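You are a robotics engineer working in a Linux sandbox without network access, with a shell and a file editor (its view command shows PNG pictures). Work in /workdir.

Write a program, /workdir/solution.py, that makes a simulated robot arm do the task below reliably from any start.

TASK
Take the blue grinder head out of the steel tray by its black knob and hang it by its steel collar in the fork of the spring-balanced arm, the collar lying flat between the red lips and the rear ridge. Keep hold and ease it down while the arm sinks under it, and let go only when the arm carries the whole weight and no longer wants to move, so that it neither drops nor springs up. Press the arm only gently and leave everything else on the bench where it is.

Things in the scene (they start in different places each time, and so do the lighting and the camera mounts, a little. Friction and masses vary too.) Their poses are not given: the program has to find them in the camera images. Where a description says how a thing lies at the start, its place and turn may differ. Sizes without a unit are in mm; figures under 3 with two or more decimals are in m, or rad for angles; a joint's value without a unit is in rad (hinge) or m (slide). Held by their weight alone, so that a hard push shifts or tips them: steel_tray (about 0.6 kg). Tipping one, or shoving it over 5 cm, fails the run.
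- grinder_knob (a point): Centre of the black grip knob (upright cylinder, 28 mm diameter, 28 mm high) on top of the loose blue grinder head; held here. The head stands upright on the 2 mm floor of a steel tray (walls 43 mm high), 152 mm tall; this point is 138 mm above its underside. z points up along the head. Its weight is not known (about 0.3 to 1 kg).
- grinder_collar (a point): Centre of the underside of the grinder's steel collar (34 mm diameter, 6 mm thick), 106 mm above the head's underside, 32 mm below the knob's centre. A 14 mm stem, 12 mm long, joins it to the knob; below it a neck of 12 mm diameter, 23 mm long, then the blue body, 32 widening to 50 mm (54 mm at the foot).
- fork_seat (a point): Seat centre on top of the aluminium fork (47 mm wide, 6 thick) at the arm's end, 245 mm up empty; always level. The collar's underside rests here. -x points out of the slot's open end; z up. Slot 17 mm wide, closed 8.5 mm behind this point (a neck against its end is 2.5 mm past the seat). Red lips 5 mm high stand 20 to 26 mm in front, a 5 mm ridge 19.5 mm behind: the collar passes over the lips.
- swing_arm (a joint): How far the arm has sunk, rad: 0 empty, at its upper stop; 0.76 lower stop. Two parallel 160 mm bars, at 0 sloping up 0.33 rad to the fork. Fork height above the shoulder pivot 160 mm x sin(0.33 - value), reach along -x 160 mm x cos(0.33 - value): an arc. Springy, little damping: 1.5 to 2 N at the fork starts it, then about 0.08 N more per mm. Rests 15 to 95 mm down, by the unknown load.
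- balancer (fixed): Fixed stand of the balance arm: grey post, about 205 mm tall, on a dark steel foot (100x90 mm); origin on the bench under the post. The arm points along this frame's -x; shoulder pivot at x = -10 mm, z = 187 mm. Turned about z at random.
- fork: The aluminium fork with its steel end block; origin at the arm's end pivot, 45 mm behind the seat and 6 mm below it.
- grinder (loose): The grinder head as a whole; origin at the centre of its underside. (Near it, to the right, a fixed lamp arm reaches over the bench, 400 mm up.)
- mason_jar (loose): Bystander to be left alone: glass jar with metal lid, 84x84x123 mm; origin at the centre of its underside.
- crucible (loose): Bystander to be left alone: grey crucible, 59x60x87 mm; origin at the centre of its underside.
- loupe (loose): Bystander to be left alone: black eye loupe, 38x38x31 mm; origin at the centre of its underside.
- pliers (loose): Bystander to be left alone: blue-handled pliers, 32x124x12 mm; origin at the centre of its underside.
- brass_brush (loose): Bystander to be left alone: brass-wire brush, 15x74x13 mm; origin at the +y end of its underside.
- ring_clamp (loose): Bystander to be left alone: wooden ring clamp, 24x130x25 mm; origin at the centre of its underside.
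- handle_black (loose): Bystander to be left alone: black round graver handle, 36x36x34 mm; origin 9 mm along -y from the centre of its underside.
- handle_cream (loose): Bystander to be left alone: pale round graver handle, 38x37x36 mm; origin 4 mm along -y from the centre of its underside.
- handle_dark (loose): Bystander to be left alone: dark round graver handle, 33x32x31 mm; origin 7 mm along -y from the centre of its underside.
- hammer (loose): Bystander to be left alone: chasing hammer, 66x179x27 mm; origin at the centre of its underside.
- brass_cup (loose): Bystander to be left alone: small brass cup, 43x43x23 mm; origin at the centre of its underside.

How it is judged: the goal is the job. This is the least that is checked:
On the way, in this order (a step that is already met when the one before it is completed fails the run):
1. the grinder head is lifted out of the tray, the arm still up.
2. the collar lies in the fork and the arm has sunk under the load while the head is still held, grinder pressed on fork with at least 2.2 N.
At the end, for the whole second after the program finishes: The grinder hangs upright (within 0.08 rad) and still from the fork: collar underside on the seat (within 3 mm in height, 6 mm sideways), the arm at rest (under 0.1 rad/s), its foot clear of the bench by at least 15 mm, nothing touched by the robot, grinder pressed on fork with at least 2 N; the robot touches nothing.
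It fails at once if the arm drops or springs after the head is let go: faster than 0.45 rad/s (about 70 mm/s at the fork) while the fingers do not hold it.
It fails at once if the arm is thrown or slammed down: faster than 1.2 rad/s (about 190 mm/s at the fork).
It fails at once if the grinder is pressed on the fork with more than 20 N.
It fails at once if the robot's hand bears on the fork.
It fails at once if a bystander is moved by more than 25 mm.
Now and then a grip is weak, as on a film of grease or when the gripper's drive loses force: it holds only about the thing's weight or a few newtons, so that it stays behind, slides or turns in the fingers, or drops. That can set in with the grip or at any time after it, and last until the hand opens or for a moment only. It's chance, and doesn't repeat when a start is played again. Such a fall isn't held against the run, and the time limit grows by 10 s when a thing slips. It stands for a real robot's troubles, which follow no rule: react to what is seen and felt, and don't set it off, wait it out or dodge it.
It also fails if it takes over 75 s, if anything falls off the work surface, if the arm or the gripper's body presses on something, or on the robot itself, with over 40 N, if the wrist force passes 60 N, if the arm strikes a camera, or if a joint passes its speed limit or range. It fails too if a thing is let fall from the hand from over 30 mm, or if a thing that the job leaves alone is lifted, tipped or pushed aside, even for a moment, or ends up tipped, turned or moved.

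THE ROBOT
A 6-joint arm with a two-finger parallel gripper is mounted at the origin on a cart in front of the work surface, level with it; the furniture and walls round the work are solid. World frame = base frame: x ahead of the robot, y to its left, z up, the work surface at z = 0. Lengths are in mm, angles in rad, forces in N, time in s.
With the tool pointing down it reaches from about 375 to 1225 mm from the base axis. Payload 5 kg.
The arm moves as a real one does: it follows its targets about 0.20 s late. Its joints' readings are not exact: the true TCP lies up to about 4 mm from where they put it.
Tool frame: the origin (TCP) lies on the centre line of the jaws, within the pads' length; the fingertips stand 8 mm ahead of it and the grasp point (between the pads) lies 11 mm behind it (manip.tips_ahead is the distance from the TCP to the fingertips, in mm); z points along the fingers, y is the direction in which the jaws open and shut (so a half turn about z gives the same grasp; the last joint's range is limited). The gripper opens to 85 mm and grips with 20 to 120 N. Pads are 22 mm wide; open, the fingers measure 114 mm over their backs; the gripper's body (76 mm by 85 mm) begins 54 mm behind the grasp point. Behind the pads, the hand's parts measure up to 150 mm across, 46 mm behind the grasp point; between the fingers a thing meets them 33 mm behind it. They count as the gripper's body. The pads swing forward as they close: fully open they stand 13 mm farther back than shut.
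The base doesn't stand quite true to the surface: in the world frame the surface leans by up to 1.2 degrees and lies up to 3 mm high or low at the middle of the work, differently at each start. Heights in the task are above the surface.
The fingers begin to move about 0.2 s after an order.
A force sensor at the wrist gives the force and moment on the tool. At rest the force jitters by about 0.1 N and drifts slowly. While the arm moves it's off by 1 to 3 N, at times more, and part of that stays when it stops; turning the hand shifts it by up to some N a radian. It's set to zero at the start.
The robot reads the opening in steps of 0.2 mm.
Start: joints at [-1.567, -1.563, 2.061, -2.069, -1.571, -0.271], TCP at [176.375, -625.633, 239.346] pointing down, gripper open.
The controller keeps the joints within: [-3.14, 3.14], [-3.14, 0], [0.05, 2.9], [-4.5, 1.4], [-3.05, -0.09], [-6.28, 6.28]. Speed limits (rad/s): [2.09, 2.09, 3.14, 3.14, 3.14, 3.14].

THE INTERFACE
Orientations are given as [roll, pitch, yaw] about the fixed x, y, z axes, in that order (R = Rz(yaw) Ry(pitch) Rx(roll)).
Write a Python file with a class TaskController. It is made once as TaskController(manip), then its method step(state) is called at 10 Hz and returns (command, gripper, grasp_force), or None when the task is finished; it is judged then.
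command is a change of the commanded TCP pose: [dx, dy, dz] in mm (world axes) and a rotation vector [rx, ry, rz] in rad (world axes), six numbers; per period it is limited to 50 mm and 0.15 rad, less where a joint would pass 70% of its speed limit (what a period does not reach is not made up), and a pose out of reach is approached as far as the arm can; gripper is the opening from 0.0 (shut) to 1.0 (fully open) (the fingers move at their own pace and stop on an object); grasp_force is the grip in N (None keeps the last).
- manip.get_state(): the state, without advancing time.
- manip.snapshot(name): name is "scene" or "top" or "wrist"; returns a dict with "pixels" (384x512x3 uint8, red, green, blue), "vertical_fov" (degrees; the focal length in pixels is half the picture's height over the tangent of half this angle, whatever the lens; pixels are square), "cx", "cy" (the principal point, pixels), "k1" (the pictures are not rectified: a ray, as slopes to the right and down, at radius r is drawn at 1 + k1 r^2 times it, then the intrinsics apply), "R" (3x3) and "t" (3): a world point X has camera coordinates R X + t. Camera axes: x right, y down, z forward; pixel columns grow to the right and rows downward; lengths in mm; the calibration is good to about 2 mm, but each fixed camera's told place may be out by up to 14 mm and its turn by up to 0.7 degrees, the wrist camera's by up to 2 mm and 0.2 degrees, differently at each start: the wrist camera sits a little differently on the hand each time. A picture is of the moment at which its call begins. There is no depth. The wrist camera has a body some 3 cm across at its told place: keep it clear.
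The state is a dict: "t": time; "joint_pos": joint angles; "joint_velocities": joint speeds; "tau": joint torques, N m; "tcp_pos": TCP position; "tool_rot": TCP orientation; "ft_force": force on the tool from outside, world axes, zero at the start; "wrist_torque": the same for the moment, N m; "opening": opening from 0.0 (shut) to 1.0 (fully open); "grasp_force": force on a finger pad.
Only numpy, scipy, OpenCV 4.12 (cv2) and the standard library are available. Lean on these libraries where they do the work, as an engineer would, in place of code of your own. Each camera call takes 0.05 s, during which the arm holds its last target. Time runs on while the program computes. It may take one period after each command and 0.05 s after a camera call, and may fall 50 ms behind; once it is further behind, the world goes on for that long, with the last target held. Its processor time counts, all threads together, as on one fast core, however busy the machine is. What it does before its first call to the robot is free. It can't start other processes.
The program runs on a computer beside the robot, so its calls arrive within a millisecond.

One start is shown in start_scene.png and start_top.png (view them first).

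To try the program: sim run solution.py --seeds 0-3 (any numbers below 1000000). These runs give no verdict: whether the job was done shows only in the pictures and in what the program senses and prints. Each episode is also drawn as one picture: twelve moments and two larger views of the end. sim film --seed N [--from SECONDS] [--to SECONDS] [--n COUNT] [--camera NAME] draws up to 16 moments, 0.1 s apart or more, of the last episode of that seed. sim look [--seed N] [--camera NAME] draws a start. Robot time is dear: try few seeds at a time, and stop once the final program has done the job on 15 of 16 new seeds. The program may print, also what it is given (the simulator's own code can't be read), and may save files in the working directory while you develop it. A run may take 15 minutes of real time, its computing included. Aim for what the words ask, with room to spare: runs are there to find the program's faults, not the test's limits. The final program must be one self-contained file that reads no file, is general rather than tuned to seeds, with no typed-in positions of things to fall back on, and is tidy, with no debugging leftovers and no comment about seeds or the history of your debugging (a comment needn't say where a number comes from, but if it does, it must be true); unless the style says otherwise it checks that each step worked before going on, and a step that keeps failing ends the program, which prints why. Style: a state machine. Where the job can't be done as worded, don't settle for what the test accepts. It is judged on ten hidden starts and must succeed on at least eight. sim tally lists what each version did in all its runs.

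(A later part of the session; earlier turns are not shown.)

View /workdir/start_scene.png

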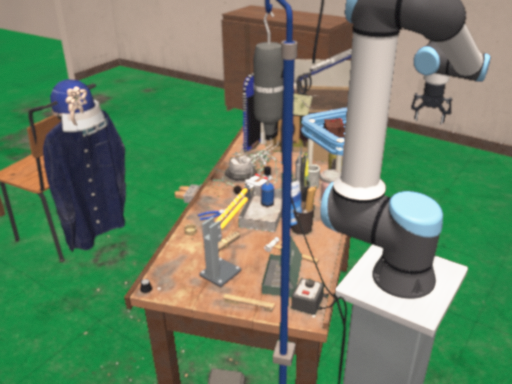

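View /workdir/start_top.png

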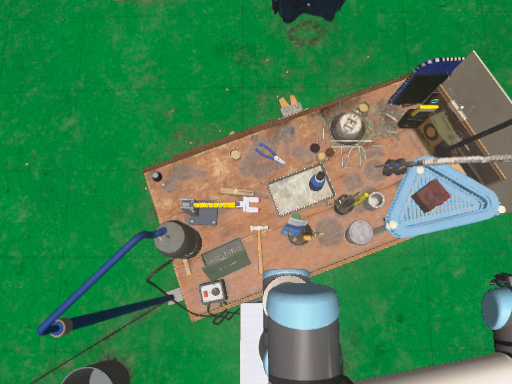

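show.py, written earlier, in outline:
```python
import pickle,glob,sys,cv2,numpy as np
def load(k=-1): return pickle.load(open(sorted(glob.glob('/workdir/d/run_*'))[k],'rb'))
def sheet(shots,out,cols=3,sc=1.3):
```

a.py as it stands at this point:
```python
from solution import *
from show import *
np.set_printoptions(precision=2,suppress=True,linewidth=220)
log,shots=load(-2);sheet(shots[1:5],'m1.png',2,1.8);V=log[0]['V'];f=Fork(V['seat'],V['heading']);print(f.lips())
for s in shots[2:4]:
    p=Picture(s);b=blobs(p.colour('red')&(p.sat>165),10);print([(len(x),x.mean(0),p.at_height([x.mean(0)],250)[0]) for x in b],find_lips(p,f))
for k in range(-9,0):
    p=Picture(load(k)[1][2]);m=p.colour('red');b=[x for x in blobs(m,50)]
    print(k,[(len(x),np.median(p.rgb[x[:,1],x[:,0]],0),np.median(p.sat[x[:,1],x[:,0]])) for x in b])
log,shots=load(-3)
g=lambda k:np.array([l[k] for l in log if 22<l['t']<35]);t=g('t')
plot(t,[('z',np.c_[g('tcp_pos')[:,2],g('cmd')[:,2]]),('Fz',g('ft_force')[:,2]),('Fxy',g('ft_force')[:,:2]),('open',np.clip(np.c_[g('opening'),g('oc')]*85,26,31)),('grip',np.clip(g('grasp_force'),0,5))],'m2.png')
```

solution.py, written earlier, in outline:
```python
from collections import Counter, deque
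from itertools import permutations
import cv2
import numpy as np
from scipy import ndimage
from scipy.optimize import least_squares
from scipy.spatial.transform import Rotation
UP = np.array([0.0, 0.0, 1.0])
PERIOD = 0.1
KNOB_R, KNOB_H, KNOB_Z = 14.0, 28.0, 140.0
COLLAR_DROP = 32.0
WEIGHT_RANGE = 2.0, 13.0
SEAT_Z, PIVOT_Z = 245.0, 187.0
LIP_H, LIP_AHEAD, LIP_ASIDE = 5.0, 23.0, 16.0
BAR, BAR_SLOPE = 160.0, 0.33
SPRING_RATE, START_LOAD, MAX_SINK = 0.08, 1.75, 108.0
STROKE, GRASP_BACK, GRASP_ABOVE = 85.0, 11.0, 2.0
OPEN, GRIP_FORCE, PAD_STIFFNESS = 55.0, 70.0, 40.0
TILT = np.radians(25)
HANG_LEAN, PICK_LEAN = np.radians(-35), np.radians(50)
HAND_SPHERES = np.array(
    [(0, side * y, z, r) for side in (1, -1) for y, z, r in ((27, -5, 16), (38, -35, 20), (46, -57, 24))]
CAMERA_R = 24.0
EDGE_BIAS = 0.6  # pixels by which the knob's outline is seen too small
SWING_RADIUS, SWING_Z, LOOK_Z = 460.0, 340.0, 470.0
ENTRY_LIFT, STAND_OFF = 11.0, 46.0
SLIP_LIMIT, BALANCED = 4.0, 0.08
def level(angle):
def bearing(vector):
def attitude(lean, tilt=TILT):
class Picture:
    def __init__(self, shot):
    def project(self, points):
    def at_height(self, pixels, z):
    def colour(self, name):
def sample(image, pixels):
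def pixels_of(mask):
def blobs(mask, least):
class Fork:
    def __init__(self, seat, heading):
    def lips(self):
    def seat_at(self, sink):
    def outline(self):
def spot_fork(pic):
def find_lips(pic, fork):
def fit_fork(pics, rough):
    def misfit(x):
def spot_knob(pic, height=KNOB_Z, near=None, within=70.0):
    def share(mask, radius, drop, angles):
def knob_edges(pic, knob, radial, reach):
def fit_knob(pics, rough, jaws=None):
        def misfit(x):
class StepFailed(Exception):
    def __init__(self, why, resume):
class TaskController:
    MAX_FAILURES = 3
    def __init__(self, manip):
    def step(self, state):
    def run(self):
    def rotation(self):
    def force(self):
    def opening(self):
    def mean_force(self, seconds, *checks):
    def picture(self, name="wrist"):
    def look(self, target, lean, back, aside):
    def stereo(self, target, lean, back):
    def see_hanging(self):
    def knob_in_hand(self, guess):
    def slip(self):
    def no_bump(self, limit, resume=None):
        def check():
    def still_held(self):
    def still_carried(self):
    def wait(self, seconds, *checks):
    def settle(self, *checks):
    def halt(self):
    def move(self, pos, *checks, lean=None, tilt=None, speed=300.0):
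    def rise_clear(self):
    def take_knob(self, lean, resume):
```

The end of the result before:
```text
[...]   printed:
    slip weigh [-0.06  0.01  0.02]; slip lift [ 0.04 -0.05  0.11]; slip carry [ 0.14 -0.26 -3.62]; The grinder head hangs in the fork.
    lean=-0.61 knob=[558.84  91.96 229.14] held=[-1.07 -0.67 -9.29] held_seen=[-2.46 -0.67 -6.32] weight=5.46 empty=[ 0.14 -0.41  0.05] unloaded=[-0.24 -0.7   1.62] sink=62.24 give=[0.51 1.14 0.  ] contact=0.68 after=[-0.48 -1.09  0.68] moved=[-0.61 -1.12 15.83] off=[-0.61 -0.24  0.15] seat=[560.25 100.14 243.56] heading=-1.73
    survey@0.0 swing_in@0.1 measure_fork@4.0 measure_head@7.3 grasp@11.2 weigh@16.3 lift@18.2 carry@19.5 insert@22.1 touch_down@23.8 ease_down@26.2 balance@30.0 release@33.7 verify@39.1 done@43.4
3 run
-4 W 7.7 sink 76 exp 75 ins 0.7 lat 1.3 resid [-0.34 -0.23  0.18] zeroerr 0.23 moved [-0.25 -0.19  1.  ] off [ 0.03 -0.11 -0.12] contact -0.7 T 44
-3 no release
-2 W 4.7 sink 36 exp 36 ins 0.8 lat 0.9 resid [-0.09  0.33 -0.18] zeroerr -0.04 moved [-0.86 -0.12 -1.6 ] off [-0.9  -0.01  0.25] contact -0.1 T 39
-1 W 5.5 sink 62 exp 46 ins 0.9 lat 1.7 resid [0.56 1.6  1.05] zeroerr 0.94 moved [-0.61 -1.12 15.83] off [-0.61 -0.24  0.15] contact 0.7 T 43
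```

```bash
cd /workdir; cat > a.py <<'E'
from solution import *
from show import *
np.set_printoptions(precision=2,suppress=True,linewidth=220)
log,shots=load(-3);V=log[0]['V'];P=[Picture(s) for s in shots[4:6]]
ims=[]
for p in P:
    r=spot_knob(p,near=V['knob']);print(r,r is not None and fit_knob(P,r));c=p.project(V['knob']).astype(int);ims.append(cv2.resize(p.rgb[c[1]-50:c[1]+50,c[0]-50:c[0]+50,::-1],None,fx=6,fy=6,interpolation=cv2.INTER_CUBIC));print(p.val[c[1],c[0]-30:c[0]+30],p.sat[c[1],c[0]-30:c[0]+30])
log,shots=load(-1)
for s in shots[6:10]: print(s['tag']);ims.append(cv2.resize(s['pixels'][215:315,240:340,::-1],None,fx=6,fy=6,interpolation=cv2.INTER_CUBIC))
cv2.imwrite('m1.png',np.vstack([np.hstack(ims[:3]),np.hstack(ims[3:])]))
g=lambda k:np.array([l[k] for l in log]);t=g('t')
plot(t,[('z',np.c_[g('tcp_pos')[:,2],g('cmd')[:,2]]),('Fz',g('ft_force')[:,2]),('Fz',np.clip(g('ft_force')[:,2],-1,3)),('Fxy',g('ft_force')[:,:2]),('M',g('wrist_torque')),('open',np.clip(np.c_[g('opening'),g('oc')]*85,26,31)),('grip',np.clip(g('grasp_force'),0,5))],'m2.png')
E
python3 a.py
```

View /workdir/m1.png

View /workdir/m2.png

```text
None False
[152 154 161 166 170 172 174 169 163 159 154 152 148 149 115  91  91  93  92  92  93  91  91  92  90  89  89  91  90  90  90  88  89  88  89  89  87  84  86 126 165 174 153 139 140 139 141 141 134 101 118 145 154 151
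 145 143 145 149 154 156] [ 13  15  13  12   9   7   9   9   6   5   7   7  10   7  13  17  14  16  17  17  14   8  14  14  11  11   9  11  11  11   8   9  11   6  11   9   6  12  15  10  15  18  50  90 102 101  99 103  89  38  11   9   8  12
  14  14  11  12  12  13]
None False
[164 162 160 158 158 158 119  99 104 107 109 111 122 164 180 132  77  73  71  72  72  70  69  67  68  67  68  69  68  68  70  66  67  66  65  66  64  65  61  87 139 160 160 161 161 160 160 160 161 159 160 163 167 168
 169 165 165 170 173 174] [ 5  8  3  5  5  2 11 46 74 81 80 80 73 26 20 15  3 10  7  4  4  4  7 11 11  4 15  7  8  4 11  0 11 12  8 12  8  8  4 41 17 13 10 11 13 14 16 14 17 18 18 19 20 15 15 14 12 11  7  9]
grasp 16.3
weigh 18.2
lift 19.5
carry 22.1
```

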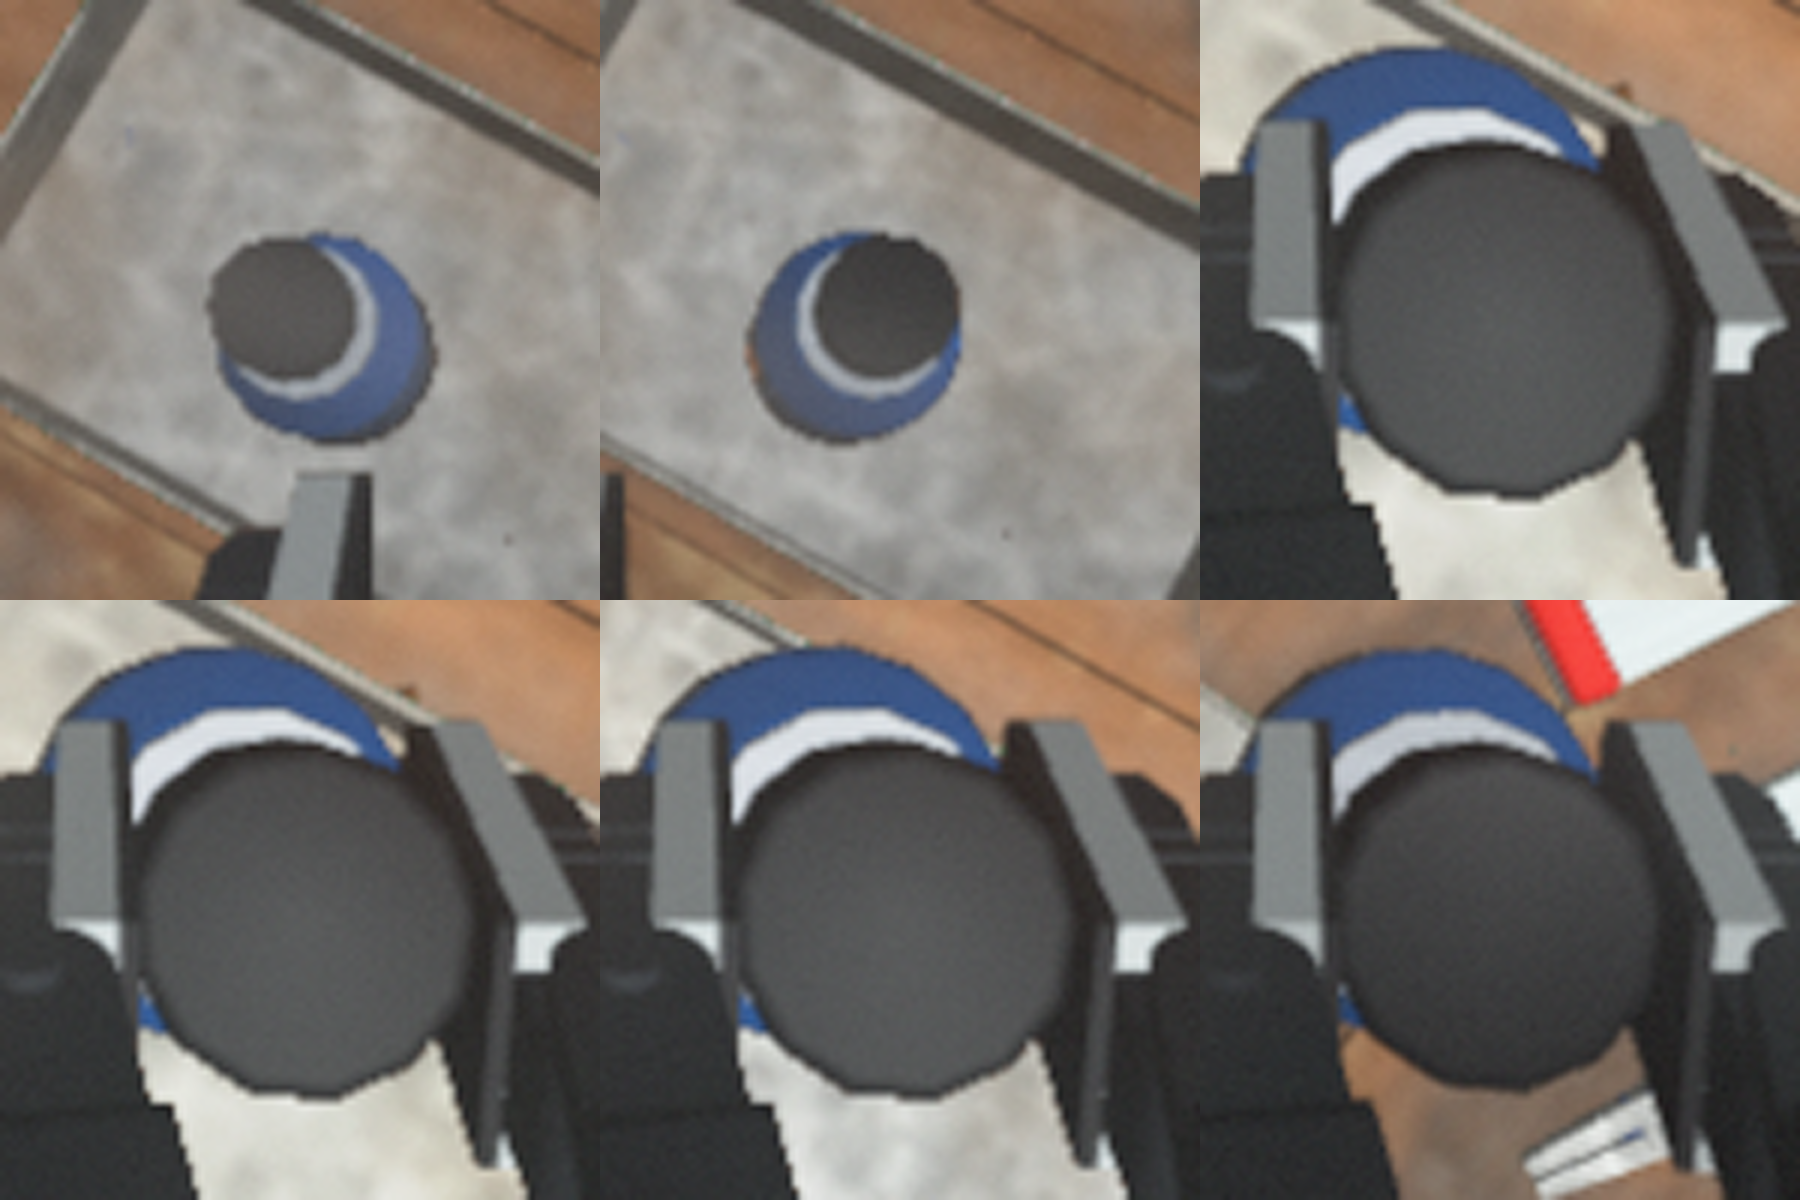

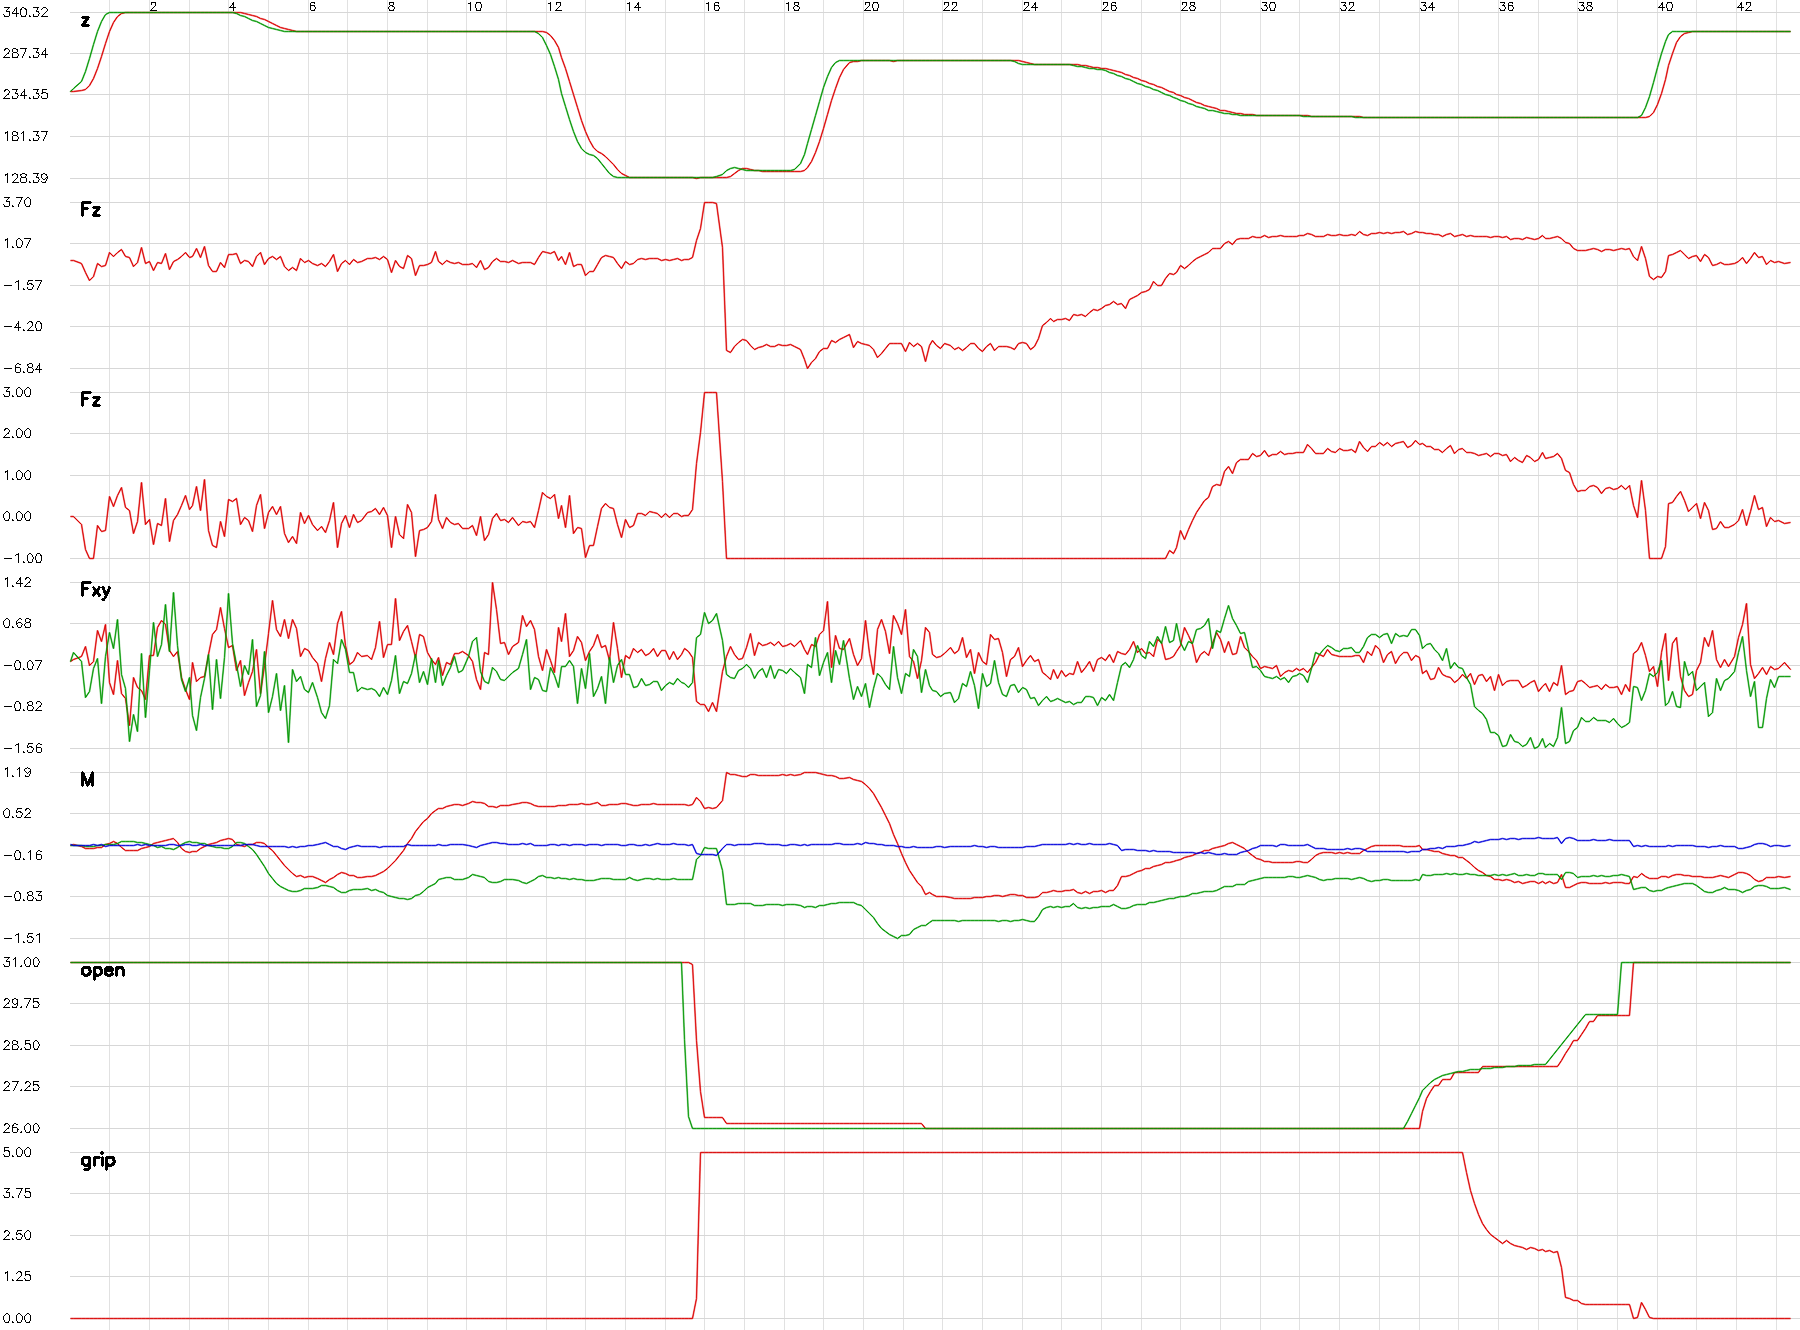

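```bash
cd /workdir; cat > a.py <<'E'
from solution import *
from show import *
import glob
np.set_printoptions(precision=2,suppress=True,linewidth=220)
rows=[]
for k in range(2,len(glob.glob('d/run_*'))):
    log,shots=load(k);V=log[0]['V']
    if 'after' not in V: continue
    g=lambda tag,key='ft_force':np.array([l[key] for l in log if l['tag']==tag])
    W=V['weight'];A=V['after'][2]
    mf=g('measure_fork')[:,2];ins=g('insert')[:,2];car=g('carry')[:,2];ver=g('verify')[:,2]
    e=np.r_[g('touch_down').reshape(-1,3),g('ease_down')];z=np.r_[g('touch_down','tcp_pos').reshape(-1,3),g('ease_down','tcp_pos')][:,2]
    free=ins.mean();i=np.argmax(e[:,2]>free+1);zc=V['seat'][2]+32-(attitude(HANG_LEAN)@V['held'])[2]
    j=np.arange(i+3,len(z));p=np.polyfit(z[i]-z[j],e[j,2]-free,1)
    rows.append([V['empty'][2]-A,mf[-20:].mean()-A,car[-3:].mean()+W-A,ins.mean()+W-A,V['unloaded'][2]-A,ver[-15:].mean()-A]);print(k,np.array(rows[-1]),'contact above %.1f'%(z[i]-zc),p*[100,1],round(W,1))
r=np.array([x for x in rows if abs(x[4])<.8]);print(r.mean(0),r.std(0))
log,shots=load(-1)
for l in log:
    if 21<l['t']<22.2: print(round(l['t'],2),l['ft_force'],round(l['grasp_force'],1),round(l['opening']*85,1))
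E
python3 a.py
```

```text
2 [-0.07 -0.1   0.05  0.09  0.11 -0.11] contact above 0.9 [7.61 1.81] 5.6
3 [-0.02 -0.08 -0.03  0.12  0.17 -0.1 ] contact above -0.1 [7.04 2.18] 6.8
4 [-0.07 -0.08  0.02  0.06  0.12 -0.09] contact above 0.1 [7.32 1.92] 3.7
5 [ 0.15 -0.03  0.06  0.14  0.23 -0.02] contact above 0.7 [7.23 2.04] 6.2
6 [0.08 0.04 0.17 0.14 0.24 0.01] contact above 1.7 [6.93 1.96] 3.7
7 [ 0.05 -0.08  0.06  0.15  0.16 -0.18] contact above 0.0 [7.16 1.99] 5.0
8 [-0.05 -0.15 -0.19 -0.01  0.01 -0.21] contact above 0.9 [6.89 2.02] 3.3
10 [ 0.06 -0.07  0.31  0.14  0.13 -0.09] contact above 0.7 [7.19 2.01] 6.2
11 [ 0.09 -0.07  0.21  0.17  0.23 -0.03] contact above 0.7 [7.79 1.8 ] 7.7
13 [ 0.   -0.26 -0.13 -0.02 -0.04 -0.21] contact above 0.1 [6.23 2.23] 4.7
14 [-0.63 -0.89 -0.59 -0.72  0.94 -0.71] contact above 5.8 [7.71 1.91] 5.5
[ 0.02 -0.09  0.06  0.1   0.14 -0.1 ] [0.07 0.07 0.14 0.06 0.09 0.07]
21.05 [ 0.93 -0.23 -5.8 ] 69.0 26.1
21.15 [ 0.09 -0.28 -5.21] 69.0 26.1
21.25 [-0.02  0.2  -5.49] 69.0 26.1
21.35 [-0.31  0.08 -5.31] 69.0 26.1
21.45 [ 0.01 -0.57 -5.5 ] 69.0 26.1
21.55 [ 0.6  -0.15 -6.45] 71.4 25.9
21.65 [ 0.51 -0.43 -5.4 ] 71.4 25.9
21.75 [ 0.12 -0.52 -5.08] 71.4 25.9
21.85 [ 0.06 -0.55 -5.42] 71.4 25.9
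21.95 [ 0.08 -0.64 -5.61] 71.4 25.9
22.05 [ 0.14 -0.59 -5.28] 71.4 25.9
```

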